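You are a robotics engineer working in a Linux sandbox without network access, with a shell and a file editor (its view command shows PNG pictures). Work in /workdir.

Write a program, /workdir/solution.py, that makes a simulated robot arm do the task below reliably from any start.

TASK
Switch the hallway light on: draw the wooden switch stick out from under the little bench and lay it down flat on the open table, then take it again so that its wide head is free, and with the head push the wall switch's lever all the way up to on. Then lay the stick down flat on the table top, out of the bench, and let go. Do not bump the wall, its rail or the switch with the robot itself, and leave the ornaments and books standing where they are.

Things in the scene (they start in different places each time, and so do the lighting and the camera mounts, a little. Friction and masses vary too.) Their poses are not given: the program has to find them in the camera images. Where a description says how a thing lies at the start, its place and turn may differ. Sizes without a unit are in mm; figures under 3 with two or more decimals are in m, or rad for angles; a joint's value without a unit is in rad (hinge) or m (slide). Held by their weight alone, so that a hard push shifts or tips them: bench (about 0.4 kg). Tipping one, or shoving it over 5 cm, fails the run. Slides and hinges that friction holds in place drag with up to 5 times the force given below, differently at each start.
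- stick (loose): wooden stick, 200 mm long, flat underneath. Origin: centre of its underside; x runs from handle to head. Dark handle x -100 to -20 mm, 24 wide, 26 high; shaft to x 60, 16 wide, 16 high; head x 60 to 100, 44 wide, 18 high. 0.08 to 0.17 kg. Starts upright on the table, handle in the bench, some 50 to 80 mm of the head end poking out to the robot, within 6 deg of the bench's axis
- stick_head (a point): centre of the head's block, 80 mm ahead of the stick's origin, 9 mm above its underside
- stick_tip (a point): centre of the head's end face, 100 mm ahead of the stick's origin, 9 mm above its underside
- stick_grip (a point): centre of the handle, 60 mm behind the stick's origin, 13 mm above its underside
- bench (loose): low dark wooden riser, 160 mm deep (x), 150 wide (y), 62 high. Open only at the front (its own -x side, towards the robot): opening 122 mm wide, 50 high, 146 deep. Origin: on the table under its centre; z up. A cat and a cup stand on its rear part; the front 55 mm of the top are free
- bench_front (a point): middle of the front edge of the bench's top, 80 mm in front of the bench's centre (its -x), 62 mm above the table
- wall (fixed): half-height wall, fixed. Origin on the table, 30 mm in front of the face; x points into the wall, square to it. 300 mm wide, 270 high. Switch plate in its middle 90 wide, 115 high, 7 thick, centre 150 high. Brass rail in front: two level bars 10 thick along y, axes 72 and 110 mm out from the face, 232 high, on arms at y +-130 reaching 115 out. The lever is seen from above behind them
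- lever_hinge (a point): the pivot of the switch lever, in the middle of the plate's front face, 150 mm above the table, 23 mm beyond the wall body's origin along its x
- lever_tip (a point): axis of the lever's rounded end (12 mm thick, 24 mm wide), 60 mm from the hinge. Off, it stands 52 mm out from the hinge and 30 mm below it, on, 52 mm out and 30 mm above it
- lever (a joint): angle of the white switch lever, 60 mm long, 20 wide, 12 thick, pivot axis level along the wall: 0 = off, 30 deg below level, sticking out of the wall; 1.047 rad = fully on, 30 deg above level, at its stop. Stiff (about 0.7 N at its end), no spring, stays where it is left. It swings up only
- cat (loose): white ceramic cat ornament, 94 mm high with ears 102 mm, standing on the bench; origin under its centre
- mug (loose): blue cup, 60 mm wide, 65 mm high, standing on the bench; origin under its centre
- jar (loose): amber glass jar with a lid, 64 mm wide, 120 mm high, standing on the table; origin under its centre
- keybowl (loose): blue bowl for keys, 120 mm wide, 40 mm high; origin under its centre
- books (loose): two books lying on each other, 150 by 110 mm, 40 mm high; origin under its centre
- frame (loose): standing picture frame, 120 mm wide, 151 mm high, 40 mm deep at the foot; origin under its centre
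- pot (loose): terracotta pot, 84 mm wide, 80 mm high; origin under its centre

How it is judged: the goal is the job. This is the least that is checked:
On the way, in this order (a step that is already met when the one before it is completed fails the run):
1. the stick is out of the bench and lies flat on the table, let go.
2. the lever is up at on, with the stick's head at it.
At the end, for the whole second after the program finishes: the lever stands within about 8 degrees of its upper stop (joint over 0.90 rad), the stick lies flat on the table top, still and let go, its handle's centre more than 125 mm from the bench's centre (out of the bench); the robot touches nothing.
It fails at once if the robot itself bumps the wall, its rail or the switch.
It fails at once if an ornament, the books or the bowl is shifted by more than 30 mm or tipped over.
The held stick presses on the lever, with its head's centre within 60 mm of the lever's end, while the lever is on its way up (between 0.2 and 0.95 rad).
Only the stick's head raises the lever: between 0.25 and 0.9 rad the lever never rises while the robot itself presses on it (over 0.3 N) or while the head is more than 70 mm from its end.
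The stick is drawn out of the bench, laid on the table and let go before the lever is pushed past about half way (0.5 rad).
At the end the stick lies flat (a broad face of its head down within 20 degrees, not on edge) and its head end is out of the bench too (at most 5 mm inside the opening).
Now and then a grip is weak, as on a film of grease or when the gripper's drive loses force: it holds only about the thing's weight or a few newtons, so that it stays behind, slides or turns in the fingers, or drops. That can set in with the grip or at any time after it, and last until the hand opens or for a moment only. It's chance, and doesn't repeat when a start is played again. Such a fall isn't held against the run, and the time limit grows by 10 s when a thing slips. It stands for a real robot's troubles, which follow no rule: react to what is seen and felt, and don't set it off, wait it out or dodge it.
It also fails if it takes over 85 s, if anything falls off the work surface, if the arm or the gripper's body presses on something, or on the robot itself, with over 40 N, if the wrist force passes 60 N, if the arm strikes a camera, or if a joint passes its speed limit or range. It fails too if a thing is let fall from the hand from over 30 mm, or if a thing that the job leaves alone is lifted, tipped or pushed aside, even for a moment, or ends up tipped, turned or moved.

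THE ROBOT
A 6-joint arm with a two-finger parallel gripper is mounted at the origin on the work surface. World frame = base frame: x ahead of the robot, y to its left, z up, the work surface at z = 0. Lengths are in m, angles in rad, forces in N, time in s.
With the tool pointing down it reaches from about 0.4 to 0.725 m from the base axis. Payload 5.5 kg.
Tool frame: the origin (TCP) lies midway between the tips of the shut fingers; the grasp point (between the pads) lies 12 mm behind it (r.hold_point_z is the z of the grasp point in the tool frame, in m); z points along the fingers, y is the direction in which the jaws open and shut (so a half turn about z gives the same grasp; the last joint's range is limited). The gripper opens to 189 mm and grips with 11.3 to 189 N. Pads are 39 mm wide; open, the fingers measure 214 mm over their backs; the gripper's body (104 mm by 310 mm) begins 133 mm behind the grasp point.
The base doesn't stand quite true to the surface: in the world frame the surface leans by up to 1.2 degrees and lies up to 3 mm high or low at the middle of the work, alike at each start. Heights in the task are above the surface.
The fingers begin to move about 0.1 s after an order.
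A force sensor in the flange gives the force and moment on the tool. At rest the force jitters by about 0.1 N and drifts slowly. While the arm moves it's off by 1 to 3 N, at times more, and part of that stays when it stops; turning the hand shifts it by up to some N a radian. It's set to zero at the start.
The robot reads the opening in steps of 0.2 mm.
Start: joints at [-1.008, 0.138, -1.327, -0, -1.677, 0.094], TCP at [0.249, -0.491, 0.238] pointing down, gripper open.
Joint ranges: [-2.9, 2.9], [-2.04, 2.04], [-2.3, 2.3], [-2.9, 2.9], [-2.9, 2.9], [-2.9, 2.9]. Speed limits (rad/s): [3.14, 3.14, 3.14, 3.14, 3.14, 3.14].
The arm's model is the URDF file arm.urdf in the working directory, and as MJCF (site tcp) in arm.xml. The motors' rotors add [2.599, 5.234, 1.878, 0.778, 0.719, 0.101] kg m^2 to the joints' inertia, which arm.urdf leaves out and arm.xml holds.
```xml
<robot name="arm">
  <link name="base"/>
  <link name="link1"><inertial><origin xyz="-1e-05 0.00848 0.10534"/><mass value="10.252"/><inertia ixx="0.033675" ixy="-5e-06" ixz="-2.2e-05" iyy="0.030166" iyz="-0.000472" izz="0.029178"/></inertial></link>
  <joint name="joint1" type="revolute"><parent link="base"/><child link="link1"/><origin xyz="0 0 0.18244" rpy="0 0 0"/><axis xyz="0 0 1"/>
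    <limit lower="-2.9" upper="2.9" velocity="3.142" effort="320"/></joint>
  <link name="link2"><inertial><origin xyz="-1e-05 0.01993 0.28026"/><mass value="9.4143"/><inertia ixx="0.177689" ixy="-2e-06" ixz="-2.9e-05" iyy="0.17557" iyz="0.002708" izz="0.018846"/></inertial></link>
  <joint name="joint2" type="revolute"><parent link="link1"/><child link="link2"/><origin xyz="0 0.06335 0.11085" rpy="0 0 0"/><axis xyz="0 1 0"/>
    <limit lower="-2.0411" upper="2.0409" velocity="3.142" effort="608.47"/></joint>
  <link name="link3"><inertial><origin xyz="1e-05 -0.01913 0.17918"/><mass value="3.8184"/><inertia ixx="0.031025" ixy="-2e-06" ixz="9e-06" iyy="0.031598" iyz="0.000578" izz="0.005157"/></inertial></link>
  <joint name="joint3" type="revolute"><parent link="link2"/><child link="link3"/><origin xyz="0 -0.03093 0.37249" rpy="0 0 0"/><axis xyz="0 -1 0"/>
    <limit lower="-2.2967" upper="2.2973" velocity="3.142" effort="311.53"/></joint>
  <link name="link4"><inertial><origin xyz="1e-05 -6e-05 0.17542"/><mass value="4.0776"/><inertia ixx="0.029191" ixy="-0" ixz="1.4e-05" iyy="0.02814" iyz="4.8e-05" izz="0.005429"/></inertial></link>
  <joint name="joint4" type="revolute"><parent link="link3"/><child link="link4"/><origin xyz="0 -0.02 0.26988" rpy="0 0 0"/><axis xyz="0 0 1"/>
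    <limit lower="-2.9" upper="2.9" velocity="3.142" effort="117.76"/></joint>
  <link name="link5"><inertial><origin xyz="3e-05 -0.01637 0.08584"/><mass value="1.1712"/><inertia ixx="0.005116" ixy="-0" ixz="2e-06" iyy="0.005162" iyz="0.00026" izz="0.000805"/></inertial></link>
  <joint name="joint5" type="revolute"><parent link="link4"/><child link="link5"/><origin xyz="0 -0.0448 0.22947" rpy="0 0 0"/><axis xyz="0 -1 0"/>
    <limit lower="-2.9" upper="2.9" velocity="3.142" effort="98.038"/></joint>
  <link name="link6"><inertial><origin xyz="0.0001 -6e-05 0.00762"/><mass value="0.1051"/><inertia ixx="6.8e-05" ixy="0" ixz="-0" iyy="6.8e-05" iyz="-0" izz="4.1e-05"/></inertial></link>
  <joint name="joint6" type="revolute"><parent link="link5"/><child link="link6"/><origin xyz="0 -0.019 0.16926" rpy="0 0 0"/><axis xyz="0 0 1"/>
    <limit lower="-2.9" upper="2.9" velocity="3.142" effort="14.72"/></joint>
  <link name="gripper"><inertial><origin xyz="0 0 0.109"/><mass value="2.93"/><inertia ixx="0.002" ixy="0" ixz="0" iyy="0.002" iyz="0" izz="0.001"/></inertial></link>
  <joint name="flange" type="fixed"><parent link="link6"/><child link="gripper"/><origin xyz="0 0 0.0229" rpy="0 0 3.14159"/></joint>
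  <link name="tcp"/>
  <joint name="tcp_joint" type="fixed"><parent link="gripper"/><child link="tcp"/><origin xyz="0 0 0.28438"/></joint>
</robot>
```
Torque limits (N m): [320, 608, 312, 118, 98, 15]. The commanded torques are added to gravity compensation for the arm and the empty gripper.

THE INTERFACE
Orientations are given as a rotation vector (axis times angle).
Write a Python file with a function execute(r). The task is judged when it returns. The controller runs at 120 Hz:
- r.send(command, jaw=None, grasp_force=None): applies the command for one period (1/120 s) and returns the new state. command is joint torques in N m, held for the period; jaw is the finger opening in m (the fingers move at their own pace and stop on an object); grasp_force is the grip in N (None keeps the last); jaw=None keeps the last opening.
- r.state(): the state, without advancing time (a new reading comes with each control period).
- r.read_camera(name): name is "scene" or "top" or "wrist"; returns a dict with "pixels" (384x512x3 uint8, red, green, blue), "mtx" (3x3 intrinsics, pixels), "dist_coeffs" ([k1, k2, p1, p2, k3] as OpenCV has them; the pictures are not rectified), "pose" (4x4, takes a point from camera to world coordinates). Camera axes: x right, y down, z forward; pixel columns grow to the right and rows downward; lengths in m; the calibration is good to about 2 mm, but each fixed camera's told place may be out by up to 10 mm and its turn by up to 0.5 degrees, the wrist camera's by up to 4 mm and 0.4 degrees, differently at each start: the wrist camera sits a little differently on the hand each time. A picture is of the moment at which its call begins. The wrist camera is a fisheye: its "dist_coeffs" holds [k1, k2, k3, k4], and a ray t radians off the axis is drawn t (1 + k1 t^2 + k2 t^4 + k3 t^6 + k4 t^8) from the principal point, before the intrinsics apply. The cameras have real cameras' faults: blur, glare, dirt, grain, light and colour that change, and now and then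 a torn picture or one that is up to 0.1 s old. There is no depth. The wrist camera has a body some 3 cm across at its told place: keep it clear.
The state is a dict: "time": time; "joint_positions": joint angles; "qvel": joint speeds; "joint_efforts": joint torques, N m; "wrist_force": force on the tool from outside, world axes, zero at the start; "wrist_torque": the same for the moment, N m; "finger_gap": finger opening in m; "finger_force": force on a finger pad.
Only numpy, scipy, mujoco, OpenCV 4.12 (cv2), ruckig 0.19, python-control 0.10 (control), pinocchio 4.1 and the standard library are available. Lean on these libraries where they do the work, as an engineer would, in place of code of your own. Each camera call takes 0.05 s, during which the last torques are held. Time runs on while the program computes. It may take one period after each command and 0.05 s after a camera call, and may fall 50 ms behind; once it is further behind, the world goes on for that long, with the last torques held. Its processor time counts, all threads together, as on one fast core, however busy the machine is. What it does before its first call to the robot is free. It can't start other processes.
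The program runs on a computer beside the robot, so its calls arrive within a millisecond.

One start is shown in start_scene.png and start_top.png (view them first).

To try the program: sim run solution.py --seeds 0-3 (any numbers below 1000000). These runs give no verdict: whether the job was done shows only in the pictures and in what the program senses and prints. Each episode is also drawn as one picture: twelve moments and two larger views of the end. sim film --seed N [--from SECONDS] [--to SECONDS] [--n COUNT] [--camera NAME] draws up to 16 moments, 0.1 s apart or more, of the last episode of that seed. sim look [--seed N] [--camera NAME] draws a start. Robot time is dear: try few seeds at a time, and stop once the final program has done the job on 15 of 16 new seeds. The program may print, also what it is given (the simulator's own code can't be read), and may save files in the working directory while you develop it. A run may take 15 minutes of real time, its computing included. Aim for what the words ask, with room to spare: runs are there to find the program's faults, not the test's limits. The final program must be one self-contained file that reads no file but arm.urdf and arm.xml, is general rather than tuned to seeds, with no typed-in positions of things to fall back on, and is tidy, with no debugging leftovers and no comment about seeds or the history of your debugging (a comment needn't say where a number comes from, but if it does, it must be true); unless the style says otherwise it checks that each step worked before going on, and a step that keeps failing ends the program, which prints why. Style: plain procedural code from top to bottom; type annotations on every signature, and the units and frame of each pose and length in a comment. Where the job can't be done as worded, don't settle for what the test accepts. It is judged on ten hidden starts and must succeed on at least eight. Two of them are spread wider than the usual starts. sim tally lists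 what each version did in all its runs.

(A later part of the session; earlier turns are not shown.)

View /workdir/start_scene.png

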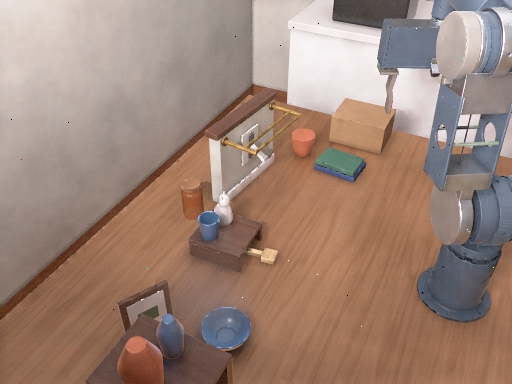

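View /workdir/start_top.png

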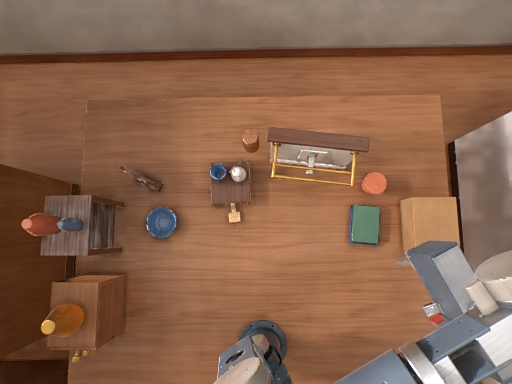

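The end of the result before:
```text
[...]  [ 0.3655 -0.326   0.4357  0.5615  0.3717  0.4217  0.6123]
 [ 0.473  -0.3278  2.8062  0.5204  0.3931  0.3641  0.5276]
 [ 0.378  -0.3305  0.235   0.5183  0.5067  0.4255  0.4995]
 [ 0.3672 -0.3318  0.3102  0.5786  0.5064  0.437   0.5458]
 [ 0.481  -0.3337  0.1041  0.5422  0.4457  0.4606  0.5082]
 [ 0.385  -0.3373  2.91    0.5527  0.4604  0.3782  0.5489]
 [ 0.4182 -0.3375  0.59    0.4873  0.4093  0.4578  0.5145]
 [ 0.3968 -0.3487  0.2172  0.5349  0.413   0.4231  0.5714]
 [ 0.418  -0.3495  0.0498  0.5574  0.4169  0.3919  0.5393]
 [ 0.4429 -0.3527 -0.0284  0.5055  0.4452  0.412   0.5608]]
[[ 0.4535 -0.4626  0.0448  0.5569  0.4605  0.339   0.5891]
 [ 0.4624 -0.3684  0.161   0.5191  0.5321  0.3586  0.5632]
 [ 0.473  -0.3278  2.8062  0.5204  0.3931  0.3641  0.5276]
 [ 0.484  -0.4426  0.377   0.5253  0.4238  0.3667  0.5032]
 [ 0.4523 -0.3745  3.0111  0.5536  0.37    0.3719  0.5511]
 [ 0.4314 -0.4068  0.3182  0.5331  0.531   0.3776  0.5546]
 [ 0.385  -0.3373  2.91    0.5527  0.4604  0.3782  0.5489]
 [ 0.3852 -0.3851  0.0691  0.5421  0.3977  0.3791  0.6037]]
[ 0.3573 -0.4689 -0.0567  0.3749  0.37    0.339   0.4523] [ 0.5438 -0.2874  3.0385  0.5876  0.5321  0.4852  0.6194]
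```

```bash
cd /workdir; cat > solution.py <<'E'
"""Switch the hallway light on with the wooden stick from under the bench.

Units are m, rad, N and s throughout. The world frame is the robot's base frame.
A pose is [x, y, z, yaw, pitch, roll] (Z-Y-X Euler angles) in the world frame, unless a
comment names another frame; a path is an array of poses joined by straight lines.
The stick, bench and wall frames are those of the task. The hand frame is the tool frame
turned half a turn about its x axis: origin at the TCP, x towards the wrist camera, y along
the jaws, z up the fingers. Zero pitch and roll thus mean that the fingers point down.
"""
import itertools
from dataclasses import dataclass, field
from typing import Any, Callable, Iterable, NamedTuple, Sequence

import cv2
import numpy as np
import pinocchio as pin
import ruckig
from scipy.interpolate import CubicSpline
from scipy.ndimage import maximum_filter
from scipy.spatial.transform import Rotation

Array = np.ndarray
cv2.setNumThreads(1)

# ------------------------------------------------------------------------------ constants

DT = 1 / 120  # s, control period
ARM = pin.buildModelFromUrdf("arm.urdf")
ARM.armature[:] = [2.599, 5.234, 1.878, 0.778, 0.719, 0.101]  # kg m^2
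ARM_DATA = ARM.createData()
TCP = ARM.getFrameId("tcp")
HAND_TO_TOOL = np.diag([1.0, -1.0, -1.0, 1.0])
DRY_FRICTION = np.array([11.0, 21.0, 23.0, 6.3, 3.7, 0.65])  # N m, measured on the arm
VISCOUS_FRICTION = np.array([6.0, 12.0, 9.5, 2.0, 2.0, 0.45])  # N m s/rad
KP, KD = 1500.0, 65.0  # 1/s^2 and 1/s, gains on the joint acceleration
JOINT_MARGIN = 0.025  # rad, kept from the ends of the joints' ranges
JOINT_SPEED, JOINT_ACCEL = 2.2, 7.0  # rad/s, rad/s^2
FAST, CARRY, SLOW, CREEP = 0.40, 0.20, 0.04, 0.012  # m/s, speeds of the TCP
TCP_ACCEL = 1.2  # m/s^2

SURVEY = np.array([0.33, 0.0, 0.30, 0.0, -0.25, 0.0])  # hand pose that overlooks the table
HOVER_HEIGHT = 0.165  # m, TCP above the table: the gripper's body clears the wall's top
HIGH_HEIGHT = 0.32  # m, TCP above the table: the fingers clear it too
GRIP_HEIGHT = 0.009  # m, TCP above the table when it takes the stick
JAW_OPEN = 0.08  # m
FIRM_GRIP, SOFT_GRIP = 150.0, 20.0  # N
TOUCH_FORCE, STOP_FORCE, BUMP_FORCE = 4.0, 12.0, 25.0  # N: table, lever's stop, anything else
ATTEMPTS = 4

HEAD_X, HANDLE_X, TIP_X = 0.080, -0.062, 0.100  # m, stick frame: the two grips and the tip
HEAD_WIDTH, HANDLE_WIDTH, HEAD_HEIGHT = 0.044, 0.024, 0.018  # m
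PUSH_X = -0.014  # m, wall frame: where the stick's tip rises, 37 mm in front of the hinge
LEVER_OFF_Z = 0.114  # m above the table: underside of the lever's end when it is off
LEVER_ON_Z = 0.1645  # m above the table: underside of the lever at PUSH_X when it is on


class Failure(Exception):
    """A step cannot be done; the message says why."""


class View(NamedTuple):
    """A picture reduced to its edges, with the calibration of its camera."""
    camera: Array  # 4x4, camera to world, m
    mtx: Array
    dist: Array
    fisheye: bool
    sharp: Array  # per pixel: edge direction (cos, sin of twice the angle), brightness slope
    blurred: Array  # the same, smoothed for coarse searches


class Box(NamedTuple):
    """An obstacle: an upright box that stands on the table."""
    pose: Array  # of the thing that it belongs to, world frame
    low: tuple[float, float]  # m, least x and y in that thing's frame
    high: tuple[float, float, float]  # m, greatest x, y and z in that thing's frame
    margin: float  # m, the clearance wanted


@dataclass
class Arm:
    """The robot and what was last ordered of it."""
    robot: Any
    pose: Array  # hand pose, world frame
    jaw: float  # m, ordered opening
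    grip: float = FIRM_GRIP  # N


@dataclass
class Scene:
    """What is known of the things on the table; all poses are in the world frame."""
    wall: Array
    bench: Array
    books: Array
    bowl: Array
    stick: Array
    table_z: float = field(default=0.0)  # m, height of the table top, world frame


# ------------------------------------------------------------------------------- geometry

def pose_of(x: float = 0, y: float = 0, z: float = 0,
            yaw: float = 0, pitch: float = 0, roll: float = 0) -> Array:
    """A pose (m, rad) from the parts that are not zero."""
    return np.array([x, y, z, yaw, pitch, roll], float)


def matrices(poses: Array) -> Array:
    """The 4x4 transform of a pose, or of each pose in an array."""
    out = np.zeros(poses.shape[:-1] + (4, 4))
    out[..., :3, :3] = Rotation.from_euler("ZYX", poses[..., 3:]).as_matrix()
    out[..., :3, 3], out[..., 3, 3] = poses[..., :3], 1.0
    return out


def transform(poses: Array, points: Array) -> Array:
    """Points (m, in the frame of a pose or of each of several poses) in the world frame."""
    mats = matrices(poses)
    return points @ np.swapaxes(mats[..., :3, :3], -1, -2) + mats[..., None, :3, 3]


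def offset(pose: Array, step: Array) -> Array:
    """Add `step` (m, rad; one or many), whose x and y lie along and across the pose's heading."""
    cos, sin = np.cos(pose[..., 3]), np.sin(pose[..., 3])
    out = pose + step
    out[..., 0] = pose[..., 0] + cos * step[..., 0] - sin * step[..., 1]
    out[..., 1] = pose[..., 1] + sin * step[..., 0] + cos * step[..., 1]
    return out


def relative(pose: Array, other: Array) -> Array:
    """The step (m, rad) for which offset(pose, step) is `other`."""
    return offset(pose_of(yaw=-pose[3]), other - pose) + pose_of(yaw=pose[3])


def at_height(pose: Array, z: float) -> Array:
    """The same pose at height z (m, world frame)."""
    return pose + pose_of(z=z - pose[2])


def unwind(pose: Array) -> Array:
    """The same hand pose with its yaw within half a turn of its bearing from the base."""
    turns = np.round((pose[3] - np.arctan2(pose[1], pose[0])) / (2 * np.pi))
    return pose - pose_of(yaw=2 * np.pi * turns)


def grid(*axes: Sequence[float]) -> Array:
    """Every combination of the values on the axes, as poses; axes left out are zero."""
    axes += ([0.0],) * (6 - len(axes))
    return np.stack(np.meshgrid(*axes, indexing="ij"), -1).reshape(-1, 6)


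def span(half: float, step: float) -> Array:
    """Evenly spaced values from -half to half."""
    count = round(half / step)
    return np.arange(-count, count + 1) * step


def samples(path: Array) -> Array:
    """Poses along a path, at most 15 mm or 0.1 rad apart."""
    legs = []
    for start, end in itertools.pairwise(path):
        change = np.abs(end - start)
        count = max(np.linalg.norm(change[:3]) / 0.015, change[3:].max() / 0.1)
        legs.append(np.linspace(start, end, int(count) + 2))
    return np.vstack(legs)


# ------------------------------------------------------------------------------ arm motion

def hand_matrix(q: Array) -> Array:
    """4x4 transform from the hand frame to the world (m) at joint angles q (rad)."""
    pin.framesForwardKinematics(ARM, ARM_DATA, q)
    return ARM_DATA.oMf[TCP].homogeneous @ HAND_TO_TOOL


def hand_pose(q: Array) -> Array:
    """Hand pose (world frame) at joint angles q (rad)."""
    mat = hand_matrix(q)
    return unwind(np.r_[mat[:3, 3], Rotation.from_matrix(mat[:3, :3]).as_euler("ZYX")])


def joint_path(poses: Array) -> Array | None:
    """Elbow-up joint angles (rad) for successive hand poses; None if one is out of reach."""
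    bearing = np.arctan2(poses[0, 1], poses[0, 0])
    q = np.array([bearing, 0.0, -1.9, 0.0, -1.3, bearing - poses[0, 3]])
    angles = []
    for goal in matrices(poses):
        for _ in range(15):
            now = hand_matrix(q)
            error = np.r_[goal[:3, 3] - now[:3, 3], pin.log3(goal[:3, :3] @ now[:3, :3].T)]
            if np.abs(error).max() < 1e-6:
                break
            jacobian = pin.computeFrameJacobian(ARM, ARM_DATA, q, TCP, pin.LOCAL_WORLD_ALIGNED)
            q = q + np.clip(np.linalg.solve(jacobian, error), -0.5, 0.5)
        else:
            return None
        if np.any(np.abs(q) > ARM.upperPositionLimit - JOINT_MARGIN):
            return None
        angles.append(q)
    return np.array(angles)


def wait(arm: Arm, seconds: float) -> Array:
    """Stand still, held by gravity compensation and joint friction; the mean wrist force (N)."""
    states = [arm.robot.send(np.zeros(6), jaw=arm.jaw, grasp_force=arm.grip)
              for _ in range(max(1, round(seconds / DT)))]
    return np.mean([state["wrist_force"] for state in states], axis=0)


def move(arm: Arm, goal: Array, speed: float, stop_force: float | None = None) -> bool:
    """Move the hand straight to `goal` (world frame) at up to `speed` (m/s).

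    With `stop_force` (N), stop and return True once the vertical force opposes the motion by
    that much. Any greater bump raises Failure.
    """
    rest_force = wait(arm, 0.1 if stop_force else DT)
    start = hand_pose(arm.robot.state()["joint_positions"])
    knots = np.linspace(0, 1, max(5, len(samples(np.array([start, goal])))))
    angles = joint_path(start + knots[:, None] * (goal - start))
    if angles is None:
        raise Failure(f"the hand cannot reach {np.round(goal, 3)}")
    spline = CubicSpline(knots, angles)
    length = max(np.linalg.norm(goal[:3] - start[:3]), 1e-3)  # m
    sweep = max(np.abs(spline(knots, 1)).max(), 1e-3)  # rad per unit of progress

    limits, timing = ruckig.InputParameter(1), ruckig.Trajectory(1)
    limits.target_position = [1.0]
    limits.max_velocity = [min(speed / length, JOINT_SPEED / sweep)]
    limits.max_acceleration = [min(TCP_ACCEL / length, JOINT_ACCEL / sweep)]
    limits.max_jerk = [8 * limits.max_acceleration[0]]
    ruckig.Ruckig(1).calculate(limits, timing)

    state, force, stopped = arm.robot.state(), np.zeros(3), False
    for t in np.arange(0, timing.duration + 4 * DT, DT):
        (s,), (rate,), (accel,) = timing.at_time(t)
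        q, qvel = state["joint_positions"], state["qvel"]
        vel = spline(s, 1) * rate
        acc = spline(s, 1) * accel + spline(s, 2) * rate ** 2
        torque = (pin.rnea(ARM, ARM_DATA, q, vel, acc + KP * (spline(s) - q) + KD * (vel - qvel))
                  - pin.computeGeneralizedGravity(ARM, ARM_DATA, q)
                  + DRY_FRICTION * np.tanh((vel + acc * DT) / 0.003) + VISCOUS_FRICTION * vel)
        state = arm.robot.send(torque, jaw=arm.jaw, grasp_force=arm.grip)
        force += 0.5 * (state["wrist_force"] - rest_force - force)
        stopped = bool(stop_force) and force[2] * np.sign(start[2] - goal[2]) > stop_force
        if stopped or np.linalg.norm(force) > BUMP_FORCE:
            break
    wait(arm, DT)
    arm.pose = hand_pose(arm.robot.state()["joint_positions"])
    if not stopped and np.linalg.norm(force) > BUMP_FORCE:
        raise Failure(f"the hand met something unexpected at {np.round(arm.pose[:3], 3)}")
    return stopped


def set_jaw(arm: Arm, opening: float) -> float:
    """Order an opening (m), wait for the fingers to stop and return their gap (m)."""
    arm.jaw = opening
    wait(arm, 0.2)
    for _ in range(30):
        gap = arm.robot.state()["finger_gap"]
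        wait(arm, 0.1)
        if abs(arm.robot.state()["finger_gap"] - gap) < 0.0005:
            break
    return arm.robot.state()["finger_gap"]


# --------------------------------------------------------------------------------- vision
# An edge model has one row per sample: point (m, in the thing's frame), unit tangent, the
# sign of the brightness on its left as seen from above, and a radius (m) for round bars.

def edge(start: Sequence[float], end: Sequence[float], spacing: float,
         bright: float = 0.0, radius: float = 0.0) -> Array:
    """Edge model of a straight line from start to end (m, in the thing's frame)."""
    along = np.subtract(end, start)
    length = np.linalg.norm(along)
    count = max(1, round(length / spacing))
    points = np.array(start) + (np.arange(count)[:, None] + 0.5) / count * along
    return np.c_[points, np.tile([*along / length, bright, radius], (count, 1))]


def outline(corners: Sequence[Sequence[float]], z: float, spacing: float,
            bright: float = 0.0) -> Array:
    """Edge model of a level polyline through corners (x, y) at height z (m, thing's frame)."""
    return np.vstack([edge((*a, z), (*b, z), spacing, bright)
                      for a, b in itertools.pairwise(corners)])


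def rectangle(x0: float, x1: float, y0: float, y1: float) -> list[tuple[float, float]]:
    """Corners (m) of a rectangle, anticlockwise and closed."""
    return [(x0, y0), (x1, y0), (x1, y1), (x0, y1), (x0, y0)]


def rail_model(spacing: float) -> Array:
    """Both silhouettes of the rail's bars and arms (m, wall frame)."""
    bars = [((x, -0.125, 0.232), (x, 0.125, 0.232), 2 * spacing) for x in (-0.042, -0.080)]
    arms = [((-0.075, y, 0.232), (0.015, y, 0.232), spacing) for y in (-0.130, 0.130)]
    return np.vstack([edge(*ends, step, radius=0.005)
                      for a, b, step in bars + arms for ends in ((a, b), (b, a))])


def stick_model(spacing: float, from_x: float) -> Array:
    """Top edges of the stick ahead of from_x (m, stick frame): light wood, dark handle."""
    model = np.vstack([
        outline([(0.06, -0.008), (0.06, -0.022), (0.1, -0.022),
                 (0.1, 0.022), (0.06, 0.022), (0.06, 0.008)], 0.018, spacing, 1.0),
        outline([(-0.02, -0.008), (0.06, -0.008)], 0.016, spacing, 1.0),
        outline([(0.06, 0.008), (-0.02, 0.008)], 0.016, spacing, 1.0),
        outline(rectangle(-0.1, -0.02, -0.012, 0.012), 0.026, spacing, -0.5)])
    return model[model[:, 0] > from_x]


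# Edge models: m, each in its thing's frame. The head models have their origin under the head.
RAIL_COARSE, RAIL = rail_model(0.03), rail_model(0.01)
HEAD_COARSE = stick_model(0.01, 0.04) - [HEAD_X, 0, 0, 0, 0, 0, 0, 0]
STICK = stick_model(0.005, -TIP_X - 0.01)
BENCH = np.vstack(
    [outline([(0.06, 0.075), (-0.08, 0.075), (-0.08, -0.075), (0.06, -0.075)], 0.062, 0.01, -0.3)]
    + [edge((-0.08, y, 0), (-0.08, y, 0.05), 0.02) for y in (-0.075, -0.061, 0.061, 0.075)])
BOOKS = outline(rectangle(-0.075, 0.075, -0.055, 0.055), 0.04, 0.025)
BOWL = outline([(0.06 * np.cos(a), 0.06 * np.sin(a)) for a in np.linspace(0, 2 * np.pi, 25)],
               0.04, 0.02)
RAIL_SEEN, STICK_SEEN = 0.25, 0.55  # least match scores that count as having seen the thing


def look(arm: Arm, camera: str) -> View:
    """Take the median of three pictures and reduce it to edges of locally even contrast."""
    wait(arm, 0.12)  # a picture can be 0.1 s old
    shots = [arm.robot.read_camera(camera) for _ in range(3)]
    a, b, c = (shot["pixels"] for shot in shots)
    median = np.maximum(np.minimum(a, b), np.minimum(np.maximum(a, b), c))
    image = cv2.GaussianBlur(np.log(median.astype(np.float32) + 12), (0, 0), 0.8)
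    du = cv2.Sobel(image, cv2.CV_32F, 1, 0, scale=1 / 8)
    dv = cv2.Sobel(image, cv2.CV_32F, 0, 1, scale=1 / 8)
    colours = np.full(3, 1 / 3, np.float32)
    uu, vv, uv = (du * du) @ colours, (dv * dv) @ colours, (du * dv) @ colours
    strength = np.sqrt(uu + vv) + 1e-6
    contrast = strength + 1.5 * cv2.GaussianBlur(strength, (0, 0), 6) + 0.01
    sharp = np.dstack([(uu - vv) / strength, 2 * uv / strength, du @ colours, dv @ colours])
    sharp /= contrast[..., None]
    calibration = (np.float32(shots[-1][key]) for key in ("pose", "mtx", "dist_coeffs"))
    return View(*calibration, camera == "wrist", sharp, cv2.GaussianBlur(sharp, (0, 0), 1.3))


def project(view: View, points: Array) -> tuple[Array, Array]:
    """Pixel columns and rows of points (m, world frame); far quicker in bulk than OpenCV's."""
    x, y, z = np.moveaxis((points - view.camera[:3, 3]) @ view.camera[:3, :3], -1, 0)
    k = view.dist.ravel()
    if view.fisheye:
        radius = np.sqrt(x * x + y * y) + 1e-9
        angle = np.arctan2(radius, z)
        a2 = angle * angle
        scale = angle * (1 + a2 * (k[0] + a2 * (k[1] + a2 * (k[2] + a2 * k[3])))) / radius
        x, y = x * scale, y * scale
    else:
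        x, y = x / z, y / z
        r2 = x * x + y * y
        scale = 1 + r2 * (k[0] + r2 * (k[1] + r2 * k[4]))
        x, y = (x * scale + 2 * k[2] * x * y + k[3] * (r2 + 2 * x * x),
                y * scale + 2 * k[3] * x * y + k[2] * (r2 + 2 * y * y))
    return view.mtx[0, 0] * x + view.mtx[0, 2], view.mtx[1, 1] * y + view.mtx[1, 2]


def match(view: View, model: Array, mats: Array, coarse: bool) -> Array:
    """How well an edge model fits the view under each 4x4 transform to the world (m)."""
    model, scores = np.float32(model), []
    for batch in np.array_split(np.float32(mats), 1 + len(mats) * len(model) // 20000):
        turn = np.swapaxes(batch[:, :3, :3], 1, 2)
        points, tangents = model[:, :3] @ turn + batch[:, None, :3, 3], model[:, 3:6] @ turn
        if model[:, 7].any():
            side = np.cross(points - view.camera[:3, 3], tangents)
            points += side * (model[:, 7] / np.linalg.norm(side, axis=2))[..., None]
        u, v = project(view, points)
        u2, v2 = project(view, points + 0.002 * tangents)
        length = np.sqrt((u2 - u) ** 2 + (v2 - v) ** 2) + 1e-9
        nu, nv = (v2 - v) / length, (u - u2) / length
        seen = cv2.remap(view.blurred if coarse else view.sharp, u, v, cv2.INTER_LINEAR)
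        scores.append(np.mean(seen[..., 0] * (nu * nu - nv * nv) + seen[..., 1] * 2 * nu * nv
                              + model[:, 6] * (seen[..., 2] * nu + seen[..., 3] * nv), axis=1))
    return np.concatenate(scores)


def search(views: Sequence[View], model: Array, xs: Array, ys: Array, z: float,
           yaws: Array) -> Array:
    """Best pose on a grid (m, rad, world frame); views after the first may be 20 mm out."""
    poses = grid(xs, ys, [z], yaws)
    mats, total = matrices(poses), 0.0
    slack = [2 * round(0.02 / (axis[1] - axis[0])) + 1 for axis in (xs, ys)]
    for index, view in enumerate(views):
        score = match(view, model, mats, True).reshape(len(xs), len(ys), len(yaws))
        total = total + (maximum_filter(score, (*slack, 1)) if index else score)
    return poses[np.argmax(total)]


def refine(view: View, model: Array, guess: Array, reach: float,
           turn: float) -> tuple[Array, float]:
    """Best pose (world frame) within `reach` (m) and `turn` (rad) of a guess, and its score."""
    steps = grid(span(reach, 0.003), span(reach, 0.003), [0], span(turn, 0.04))
    for level in range(4):
        poses = offset(guess, steps)
        scores = match(view, model, matrices(poses), level == 0)
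        guess = poses[np.argmax(scores)]
        steps = grid(span(0.004, 0.002), span(0.004, 0.002), [0], span(0.04, 0.02)) / 2 ** level
    return guess, float(scores.max())


def refine_stick(view: View, scene: Scene, guess: Array) -> tuple[Array, float]:
    """Pose (world frame) and score of the stick lying near `guess`, maybe partly in the bench."""
    hidden = distance(transform(guess, STICK[:, :3]), bench_box(scene)) < 0.003
    model = STICK[~hidden | (STICK[:, 0] > 0.05)] - [HEAD_X, 0, 0, 0, 0, 0, 0, 0]
    head = offset(at_height(guess, scene.table_z), pose_of(HEAD_X))
    head, score = refine(view, model, head, 0.018, 0.16)
    return offset(head, pose_of(-HEAD_X)), score


def find_bench(views: Sequence[View], head: Array) -> Array:
    """Bench pose (world frame) behind the stick's head, whose pose is given for the first view."""
    steps = grid(-0.125 + span(0.027, 0.003), span(0.036, 0.003), [0], np.pi + span(0.15, 0.03))
    total = 0.0
    for view in views:
        own_head, _ = refine(view, HEAD_COARSE, head, 0.03, 0.0)
        own_head[3] = head[3]
        total = total + match(view, BENCH, matrices(offset(own_head, steps)), False)
    return offset(head, steps[np.argmax(total)])


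def in_hand_slip(arm: Arm, hold: Array) -> bool:
    """Whether the stick has left its place in the hand, `hold` (m, rad, a step from the hand)."""
    view = look(arm, "wrist")
    grip_x = -hold[0] * np.cos(hold[3])  # m, stick frame
    model = STICK[np.abs(STICK[:, 0] - grip_x) > 0.03] - [grip_x, 0, 0.013, 0, 0, 0, 0, 0]
    model = model[model[:, 0] * np.cos(hold[3]) > 0]
    steps = grid(span(0.03, 0.002), span(0.006, 0.0015), [0], span(0.02, 0.02), span(0.3, 0.03))
    pivot = offset(held_pose(arm.pose, hold), pose_of(grip_x, 0, 0.013))
    scores = match(view, model, matrices(offset(pivot, steps)), False)
    best = steps[np.argmax(scores)]
    print(f"  in hand {np.round(best, 3)} {scores.max():.2f}")
    return scores.max() < STICK_SEEN or abs(best[0]) > 0.01 or abs(best[4]) > 0.13


# ------------------------------------------------------------------------------- planning

# Outlines in the hand frame (m): the gripper's body, bottom and top, and the wrist camera.
BODY_POINTS = np.vstack(
    [outline(rectangle(-0.075, 0.052, -0.155, 0.155), z, 0.015)[:, :3] for z in (0.1445, 0.26)]
    + [outline(rectangle(0.065, 0.107, -0.003, 0.038), 0.222, 0.014)[:, :3]])
# Outline of the stick's underside (m, stick frame).
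STICK_POINTS = stick_model(0.02, -TIP_X - 0.01)[:, :3] * [1, 1, 0]


def finger_points(opening: float) -> Array:
    """Outline of the fingertips (m, hand frame) at an opening (m)."""
    back = opening / 2 + 0.0125
    return grid([-0.02, 0, 0.02], [-back, -opening / 2, opening / 2, back])[:, :3]


def held_pose(hand: Array, hold: Array) -> Array:
    """Pose (world frame) of the level stick, a step `hold` from one or many hand poses."""
    return offset(hand, hold) * [1, 1, 1, 1, 0, 0]


def hand_for(stick: Array, hold: Array) -> Array:
    """The hand pose that puts the held stick at the pose `stick` (both world frame)."""
    return unwind(offset(stick - pose_of(yaw=hold[3]), -hold * [1, 1, 1, 0, 1, 1]))


def distance(points: Array, box: Box) -> Array:
    """Distance (m) of each point (world frame) from a box; zero inside it."""
    local = (points - box.pose[:3]) @ pin.rpy.rpyToMatrix(0.0, 0.0, box.pose[3])
    return np.linalg.norm(local - np.clip(local, (*box.low, -1.0), box.high), axis=-1)


def room(points: Array, boxes: Iterable[Box]) -> float:
    """Least clearance of points (m, world frame) as a share of what the boxes want."""
    return min(distance(points, box).min() / box.margin for box in boxes)


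def bench_box(scene: Scene) -> Box:
    """The whole bench as an obstacle."""
    return Box(scene.bench, (-0.08, -0.075), (0.08, 0.075, 0.062), 0.008)


def low_boxes(scene: Scene) -> list[Box]:
    """Obstacles at table level: the wall with its skirting, the books and the bowl."""
    return [Box(scene.wall, (0.015, -0.16), (0.09, 0.16, 0.285), 0.02),
            Box(scene.books, (-0.085, -0.065), (0.085, 0.065, 0.04), 0.02),
            Box(scene.bowl, (-0.06, -0.06), (0.06, 0.06, 0.04), 0.02)]


def hand_room(scene: Scene, path: Array, opening: float) -> float:
    """Share of the wanted clearance that the hand has along a path; 0 if it is out of reach."""
    rail = Box(scene.wall, (-0.086, -0.137), (0.03, 0.137, 0.239), 0.025)
    ornaments = Box(scene.bench, (-0.025, -0.085), (0.085, 0.085, 0.165), 0.015)
    poses = samples(path)
    share = room(transform(poses, np.vstack([BODY_POINTS, finger_points(opening)])),
                 [rail, ornaments, bench_box(scene), *low_boxes(scene)])
    return share if share > 0 and joint_path(poses) is not None else 0.0


def stick_room(scene: Scene, path: Array, hold: Array, boxes: Iterable[Box]) -> float:
    """Share of the wanted clearance that the held stick, even if it droops, has along a path."""
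    points = transform(held_pose(samples(path), hold), STICK_POINTS)
    return room(points * [1, 1, 0], boxes)


def bench_sides(scene: Scene) -> list[Box]:
    """The bench's side walls as obstacles for a stick that lies between them."""
    return [Box(scene.bench, (-0.08, y), (0.08, y + 0.014, 0.062), 0.01) for y in (-0.075, 0.061)]


def choose(options: Iterable[Array], rate: Callable[[Array], float]) -> Array | None:
    """The first option with all the clearance wanted, else the best with 40% of it, else None."""
    best, best_share = None, 0.4
    for option in options:
        share = rate(option)
        if share >= 1:
            return option
        if share > best_share:
            best, best_share = option, share
    return best


def by_cost(steps: Array, weights: Sequence[float]) -> Array:
    """Steps (m, rad) sorted by their weighted size."""
    return steps[np.argsort(np.abs(steps) @ weights, kind="stable")]


def is_out(scene: Scene, stick: Array) -> bool:
    """Whether a stick at this pose (world frame) is wholly out of the bench."""
    return room(transform(stick, STICK_POINTS), [bench_box(scene)]) > 0.5


def descent(scene: Scene, grasp: Array) -> Array:
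    """Path (world frame) from hovering straight down to a hand pose."""
    return np.array([at_height(grasp, scene.table_z + HOVER_HEIGHT), grasp])


def head_opening(scene: Scene, grasp: Array) -> float:
    """Opening (m) with which the fingers, at a hand pose (world frame), straddle the head."""
    return JAW_OPEN + 2 * abs(relative(grasp, offset(scene.stick, pose_of(HEAD_X)))[1])


def plan_head_grasp(scene: Scene) -> Array | None:
    """Hand pose (world frame) for taking the head, with the camera towards the handle.

    Where the rail is in the way of the gripper's body, the hand stands aside, turned or
    leaning, and the closing fingers sweep the stick into line with it.
    """
    straight = unwind(offset(scene.stick, pose_of(HEAD_X + 0.004, 0, GRIP_HEIGHT, np.pi)))
    hold = pose_of(HEAD_X, 0, -GRIP_HEIGHT, np.pi)

    def rate(grasp: Array) -> float:
        swept = stick_room(scene, np.array([straight, grasp]), hold, bench_sides(scene))
        if swept < 0.4:
            return swept
        return min(swept, hand_room(scene, descent(scene, grasp), head_opening(scene, grasp)))

    away = np.sign(relative(straight, scene.wall)[1])  # +1 if the wall is on the hand's left
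    steps = grid([0, -0.006], -away * np.arange(0, 0.051, 0.01), [0],
                 away * np.arange(0, 0.31, 0.06), [0], away * np.array([0, 0.08, 0.16]))
    return choose(offset(straight, by_cost(steps, [10, 10, 0, 1.5, 0, 8])), rate)


def plan_handle_grasp(scene: Scene, stick: Array, leans: Sequence[float]) -> Array | None:
    """Hand pose (world frame) for taking the handle, with the camera towards the head.

    `leans` are the pitches (rad) allowed; leaning back keeps the camera off the rail.
    """
    def rate(grasp: Array) -> float:
        return hand_room(scene, descent(scene, grasp), JAW_OPEN)

    return choose([unwind(offset(stick, pose_of(HANDLE_X, 0, GRIP_HEIGHT, pitch=lean)))
                   for lean in leans], rate)


def plan_draw(scene: Scene, hand: Array, hold: Array) -> Array | None:
    """Hand pose (world frame) at which the stick, held by its head, has left the bench."""
    clear_of_bench = [bench_box(scene)._replace(margin=0.02)]

    def rate(end: Array) -> float:
        path = np.array([hand, end])
        share = stick_room(scene, np.array([end, end]), hold, clear_of_bench)
        if share < 0.4:
            return share
        return min(share, stick_room(scene, path, hold, bench_sides(scene)),
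                   hand_room(scene, path[[1, 1]], HEAD_WIDTH),
                   max(0.5, hand_room(scene, path, HEAD_WIDTH)) if joint_path(samples(path)) is not None else 0.0)

    steps = grid(-np.arange(0, 0.201, 0.008), span(0.06, 0.03), [0], span(0.3, 0.15))
    return choose(offset(hand, by_cost(steps, [1, 3, 0, 0.5, 0, 0])), rate)


def plan_rest(scene: Scene, hand: Array, hold: Array) -> Array | None:
    """Hand pose (world frame) that lays the stick on open table, its handle easy to take."""
    wide_berth = [box._replace(margin=0.04) for box in (bench_box(scene), *low_boxes(scene))]
    on_the_way = [bench_box(scene), *low_boxes(scene)]

    def rate(end: Array) -> float:
        path = np.array([hand, at_height(end, min(hand[2], end[2] + 0.03)), end])
        share = stick_room(scene, path[[2, 2]], hold, wide_berth)
        if share < 0.4 or plan_handle_grasp(scene, held_pose(end, hold), [0.0]) is None:
            return 0.0
        return min(share, stick_room(scene, path, hold, on_the_way),
                   hand_room(scene, path, HEAD_WIDTH),
                   hand_room(scene, descent(scene, end), JAW_OPEN))

    places = grid(np.arange(0.35, 0.48, 0.03), span(0.2, 0.05), [scene.table_z], span(2.1, 0.35))
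    ends = np.array([hand_for(place, hold) for place in places])
    ends = ends[np.hypot(ends[:, 0], ends[:, 1]) > 0.34]
    return choose(hand + by_cost(ends - hand, [1, 1, 0, 0.1, 0, 0]), rate)


# ---------------------------------------------------------------------------------- steps

def report(arm: Arm, message: str) -> None:
    """Print a line of progress with the time (s)."""
    print(f"{arm.robot.state()['time']:5.1f} s  {message}")


def travel(arm: Arm, scene: Scene, goal: Array) -> None:
    """Bring the empty hand to `goal` (world frame) by the lowest way that is clear."""
    opening = max(arm.jaw, arm.robot.state()["finger_gap"])

    def rate(path: Array) -> float:
        return hand_room(scene, path, opening)

    heights = [max(arm.pose[2], goal[2]), scene.table_z + HOVER_HEIGHT, scene.table_z + HIGH_HEIGHT]
    paths = [np.array([arm.pose, goal])] if arm.pose[2] > scene.table_z + 0.025 else []
    paths += [np.array([arm.pose, at_height(arm.pose, z), at_height(goal, z), goal])
              for z in heights]
    path = choose(paths, rate)
    if path is None:
        raise Failure(f"no clear way for the hand to {np.round(goal, 3)}")
    for pose in path[1:]:
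        if np.abs(pose - arm.pose).max() > 0.002:
            move(arm, pose, FAST)


def survey(arm: Arm) -> tuple[Scene, list[View]]:
    """Find the things roughly, with all three cameras; also returns the views used."""
    top, side = look(arm, "top"), look(arm, "scene")
    move(arm, SURVEY, FAST)
    views = [look(arm, "wrist"), top, side]
    # The search areas (m, world frame) cover the table within the arm's reach.
    wall = search(views, RAIL_COARSE, np.arange(0.5, 0.82, 0.008), span(0.42, 0.012), 0.0,
                  span(0.6, 0.1))
    head = search(views, HEAD_COARSE, np.arange(0.4, 0.7, 0.005), span(0.4, 0.005), 0.0,
                  np.pi + span(0.6, 0.2))
    books = search(views[:2], BOOKS, np.arange(0.25, 0.65, 0.01), span(0.55, 0.01), 0.0,
                   span(1.5, 0.15))
    bowl = search(views[:2], BOWL, np.arange(0.25, 0.65, 0.005), span(0.55, 0.005), 0.0,
                  np.zeros(1))
    wall, _ = refine(views[0], RAIL, wall, 0.015, 0.08)
    head, _ = refine(views[0], HEAD_COARSE, head, 0.015, 0.2)
    stick = offset(head, pose_of(-HEAD_X))
    return Scene(wall, find_bench(views, head), books, bowl, stick), views


def touch_table(arm: Arm, scene: Scene) -> None:
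    """Feel for the table's height in front of the stick's head."""
    def rate(spot: Array) -> float:
        return hand_room(scene, descent(scene, spot), JAW_OPEN)

    spots = grid([TIP_X + 0.07, TIP_X + 0.1, TIP_X + 0.13], [0, -0.05, 0.05], [0], [np.pi])
    spot = choose([unwind(pose) for pose in offset(scene.stick, spots)], rate)
    if spot is None:
        raise Failure("no free spot at which to feel for the table")
    travel(arm, scene, at_height(spot, 0.013))
    if not move(arm, at_height(spot, -0.015), CREEP, TOUCH_FORCE):
        raise Failure("the fingers did not feel the table")
    scene.table_z = arm.pose[2]
    for pose in (scene.wall, scene.bench, scene.books, scene.bowl, scene.stick):
        pose[2] = scene.table_z
    move(arm, at_height(spot, scene.table_z + 0.03), FAST)


def inspect_wall(arm: Arm, scene: Scene) -> None:
    """Fix the wall's pose from close by."""
    for aside in (0.0, 0.05, -0.05):
        travel(arm, scene, unwind(offset(scene.wall, pose_of(-0.21, aside, 0.2, pitch=-0.25))))
        wall, score = refine(look(arm, "wrist"), RAIL, scene.wall, 0.021, 0.08)
        print(f"  wall {np.round(scene.wall, 4)} -> {np.round(wall, 4)} {score:.2f}")
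        if score > RAIL_SEEN:
            scene.wall = wall
            return
    raise Failure("the wall's rail cannot be made out")


def search_stick(arm: Arm, scene: Scene) -> None:
    """Find a stick that is not where it was expected, anywhere on the table."""
    travel(arm, scene, SURVEY)
    views = [look(arm, "wrist"), look(arm, "scene")]
    head = search(views, HEAD_COARSE, np.arange(0.22, 0.7, 0.006), span(0.42, 0.006),
                  scene.table_z, np.arange(0, 2 * np.pi, np.pi / 12))
    fits = [refine_stick(views[0], scene, offset(head + pose_of(yaw=turn), pose_of(-HEAD_X)))
            for turn in np.arange(4) * np.pi / 2]
    scene.stick = fits[np.argmax([score for _, score in fits])][0]
    print(f"  search {np.round(scene.stick, 4)} {[round(s, 2) for _, s in fits]}")


def inspect_stick(arm: Arm, scene: Scene, viewpoint: Array) -> bool:
    """Fix the stick's pose from above a hand pose (world frame); False if it is not there."""
    travel(arm, scene, at_height(viewpoint, scene.table_z + HOVER_HEIGHT))
    stick, score = refine_stick(look(arm, "wrist"), scene, scene.stick)
    print(f"  stick {np.round(scene.stick, 4)} -> {np.round(stick, 4)} {score:.2f}")
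    if score > STICK_SEEN:
        scene.stick = stick
    return score > STICK_SEEN


def take(arm: Arm, scene: Scene, grasp: Array, opening: float, width: float) -> Array | None:
    """Grip a part `width` wide (m) at a hand pose (world frame), coming with `opening` (m).

    Returns the hold, the step (m, rad) from the hand to the stick, or None after a miss.
    """
    arm.jaw, arm.grip = opening, SOFT_GRIP
    travel(arm, scene, descent(scene, grasp)[0])
    set_jaw(arm, opening)
    move(arm, grasp + pose_of(z=0.025), CARRY)
    blocked = move(arm, grasp, SLOW, 2 * TOUCH_FORCE)
    if blocked or abs(set_jaw(arm, 0.0) - width) > 0.005:
        print("gap", arm.robot.state()["finger_gap"], blocked)
        let_go(arm, scene, opening)
        return None
    arm.grip = FIRM_GRIP
    wait(arm, 0.25)
    hold = relative(arm.pose, scene.stick)
    hold[3] = np.pi * np.round(hold[3] / np.pi)
    grip_x = HEAD_X if width == HEAD_WIDTH else HANDLE_X
    ahead = relative(arm.pose, offset(scene.stick, pose_of(grip_x)))[0]
    hold[:2] = ahead - grip_x * np.cos(hold[3]), 0.0
    return hold


def let_go(arm: Arm, scene: Scene, opening: float) -> None:
    """Open the fingers to `opening` (m) and rise to the hovering height."""
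    set_jaw(arm, opening)
    move(arm, at_height(arm.pose, scene.table_z + HOVER_HEIGHT), FAST)


def set_down(arm: Arm, scene: Scene, hold: Array) -> None:
    """Lower the stick onto the table where it is and let go; a drooping stick pivots flat."""
    flat = at_height(arm.pose, scene.table_z - hold[2])
    arm.grip = SOFT_GRIP
    if arm.pose[2] > flat[2] + 0.012:
        move(arm, flat + pose_of(z=0.006), SLOW, 2 * STOP_FORCE - TOUCH_FORCE)
    move(arm, flat - pose_of(z=0.005), CREEP, TOUCH_FORCE)
    scene.stick = at_height(held_pose(arm.pose, hold), scene.table_z)
    let_go(arm, scene, JAW_OPEN)


def lay_on_open_table(arm: Arm, scene: Scene, hold: Array) -> None:
    """Carry the held stick to open table, lay it flat and let go."""
    end = plan_rest(scene, arm.pose, hold)
    if end is None:
        raise Failure("no open place on the table for the stick")
    move(arm, at_height(end, min(arm.pose[2], end[2] + 0.03)), CARRY)
    set_down(arm, scene, hold)


def draw_out(arm: Arm, scene: Scene, grasp: Array) -> None:
    """Take the head at a hand pose (world frame), draw the stick out and lay it in the open."""
    hold = take(arm, scene, grasp, head_opening(scene, grasp), HEAD_WIDTH)
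    if hold is None:
        report(arm, "missed the head")
        return
    move(arm, arm.pose + pose_of(z=0.005), SLOW)
    end = plan_draw(scene, arm.pose, hold)
    if end is None:
        raise Failure("no clear way to draw the stick out")
    move(arm, end, CARRY)
    if in_hand_slip(arm, hold):
        report(arm, "the stick slipped while being drawn")
        set_down(arm, scene, hold)
    else:
        lay_on_open_table(arm, scene, hold)
        report(arm, "laid the stick on the open table")


def next_grasp(scene: Scene, laid: bool) -> tuple[Array, bool]:
    """The hand pose (world frame) to take the stick with next, and whether it is on the handle."""
    if laid and is_out(scene, scene.stick):
        grasp = plan_handle_grasp(scene, scene.stick, [0.0, -0.12, -0.24])
        if grasp is not None:
            return grasp, True
    grasp = plan_head_grasp(scene)
    if grasp is None:
        raise Failure("the hand has no room to take the stick")
    return grasp, False


def take_by_handle(arm: Arm, scene: Scene) -> Array:
    """Get the stick by its handle, first moving it to the open if need be; returns the hold."""
    for _ in range(2 * ATTEMPTS):
        if not inspect_stick(arm, scene, next_grasp(scene, True)[0]):
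            report(arm, "the stick is not where expected")
            search_stick(arm, scene)
            continue
        grasp, on_handle = next_grasp(scene, True)
        print("  grasp", np.round(grasp, 3), np.round(relative(scene.stick, grasp), 3))
        if not on_handle:
            draw_out(arm, scene, grasp)
            continue
        hold = take(arm, scene, grasp, JAW_OPEN, HANDLE_WIDTH)
        if hold is not None:
            return hold
        report(arm, "missed the handle")
    raise Failure("could not get hold of the stick's handle")


def push_lever(arm: Arm, scene: Scene, hold: Array) -> bool:
    """Raise the lever with the head; True if its stop was felt at the height where it belongs."""
    def head_top_at(back: float, z: float) -> Array:
        """Hand pose with the tip `back` (m) short of PUSH_X and the head's top at z (m, wall frame)."""
        return hand_for(offset(scene.wall, pose_of(PUSH_X - TIP_X - back, 0, z - HEAD_HEIGHT)), hold)

    below = LEVER_OFF_Z - 0.014
    move(arm, at_height(arm.pose, scene.table_z + 0.06), CARRY)
    move(arm, head_top_at(0.05, below), CARRY)
    if in_hand_slip(arm, hold):
        report(arm, "the stick slipped on the way to the switch")
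        return False
    move(arm, head_top_at(0.0, below), CARRY)
    stopped = move(arm, head_top_at(0.0, LEVER_ON_Z + 0.02), SLOW * 0.6, STOP_FORCE)
    excess = arm.pose[2] - head_top_at(0.0, LEVER_ON_Z)[2]  # m
    print("  push", stopped, round(excess, 4))
    move(arm, arm.pose - pose_of(z=0.008), CARRY)
    move(arm, at_height(head_top_at(0.05, below), arm.pose[2] - 0.02), CARRY)
    return stopped and excess > -0.008


def switch_light_on(arm: Arm) -> None:
    """The whole job, step by step."""
    scene, views = survey(arm)
    report(arm, "found the wall, the bench and the stick")
    print(scene)
    touch_table(arm, scene)
    inspect_wall(arm, scene)

    for _ in range(ATTEMPTS):
        hold = take_by_handle(arm, scene)
        switched = push_lever(arm, scene, hold)
        report(arm, "felt the lever reach its stop" if switched else "the lever is not up yet")
        lay_on_open_table(arm, scene, hold)
        if switched:
            break
    else:
        raise Failure("the lever did not reach its stop")

    if not inspect_stick(arm, scene, arm.pose):
        raise Failure("the stick is not seen lying flat")
    report(arm, "done: the light is on and the stick lies on the table")


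def execute(r: Any) -> None:
    """Entry point: do the job, or print why it could not be done."""
    arm = Arm(r, hand_pose(r.state()["joint_positions"]), JAW_OPEN)
    try:
        switch_light_on(arm)
    except Failure as why:
        wait(arm, DT)
        report(arm, f"stopped: {why}")
E
cat > dev.py <<'E'
import sys,pickle,glob,time,traceback; sys.path.insert(0,'/workdir')
import numpy as np, solution as S
class R:
    def __init__(s,r): s.r=r; s.log=[]; s.pics=[]
    def state(s): return s.r.state()
    def send(s,c,jaw=None,grasp_force=None):
        x=s.r.send(c,jaw=jaw,grasp_force=grasp_force); s.log.append((x,jaw,grasp_force)); return x
    def read_camera(s,n):
        c=s.r.read_camera(n); s.pics.append((s.r.state()['time'],n,c)); return c
def execute(r):
    np.set_printoptions(precision=4,suppress=True,linewidth=150)
    w=R(r)
    try: S.execute(w)
    except Exception: print(traceback.format_exc())
    for n in ['scene']: w.read_camera(n)
    f=f'data/r{time.time_ns()//1000%10**10}.pkl'; pickle.dump((w.log,w.pics),open(f,'wb')); print(f)
E
sim run dev.py --seeds 2
```

```text
seed 2: ran (37.87 s, 1.92 s of it while the program computed)
  peaks (forces smoothed over 0.04 s; joint_speed as a share of its limit): {'wrist_N': 11.84, 'joint_speed': 0.7}
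  printed:
      4.1 s  found the wall, the bench and the stick
    Scene(wall=array([ 0.6154, -0.2476,  0.    , -0.215 ,  0.    ,  0.    ]), bench=array([0.6551, 0.1876, 0.    , 6.0732, 0.    , 0.    ]), books=array([ 0.36, -0.43,  0.  ,  0.3 ,  0.  ,  0.  ]), bowl=array([0.425, 0.425, 0.   , 0.   , 0.   , 0.   ]), stick=array([0.6151, 0.2005, 0.    , 2.9016, 0.    , 0.    ]), table_z=0.0)
      wall [ 0.6154 -0.2476 -0.0018 -0.215   0.      0.    ] -> [ 0.6156 -0.2517 -0.0018 -0.225   0.      0.    ] 0.39
      stick [ 0.6151  0.2005 -0.0018  2.9016  0.      0.    ] -> [ 0.6173  0.2056 -0.0018  2.9016  0.      0.    ] 1.13
      grasp [ 0.536  0.226  0.007 -0.24   0.     0.   ] [ 0.084 -0.     0.009 -3.142  0.     0.   ]
      in hand [ 0.002  0.002  0.     0.    -0.09   0.   ] 0.80
     19.1 s  laid the stick on the open table
      stick [ 0.4101  0.2001 -0.0018  2.0999  0.      0.    ] -> [ 0.4149  0.1977 -0.0018  2.0999  0.      0.    ] 0.87
      grasp [0.446 0.144 0.007 2.1   0.    0.   ] [-0.062  0.     0.009  0.     0.     0.   ]
      in hand [ 0.002 -0.002  0.     0.     0.06   0.   ] 1.04
      push True 0.0043
     32.5 s  felt the lever reach its stop
      stick [ 0.44   -0.1999 -0.0018  0.0001  0.      0.    ] -> [ 0.441  -0.2024 -0.0018  0.0001  0.      0.    ] 1.00
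     36.4 s  done: the light is on and the stick lies on the table
    data/r5352369173.pkl
seed 2 drawn, picture: /workdir/pics/film_11_2.png
1 run
```

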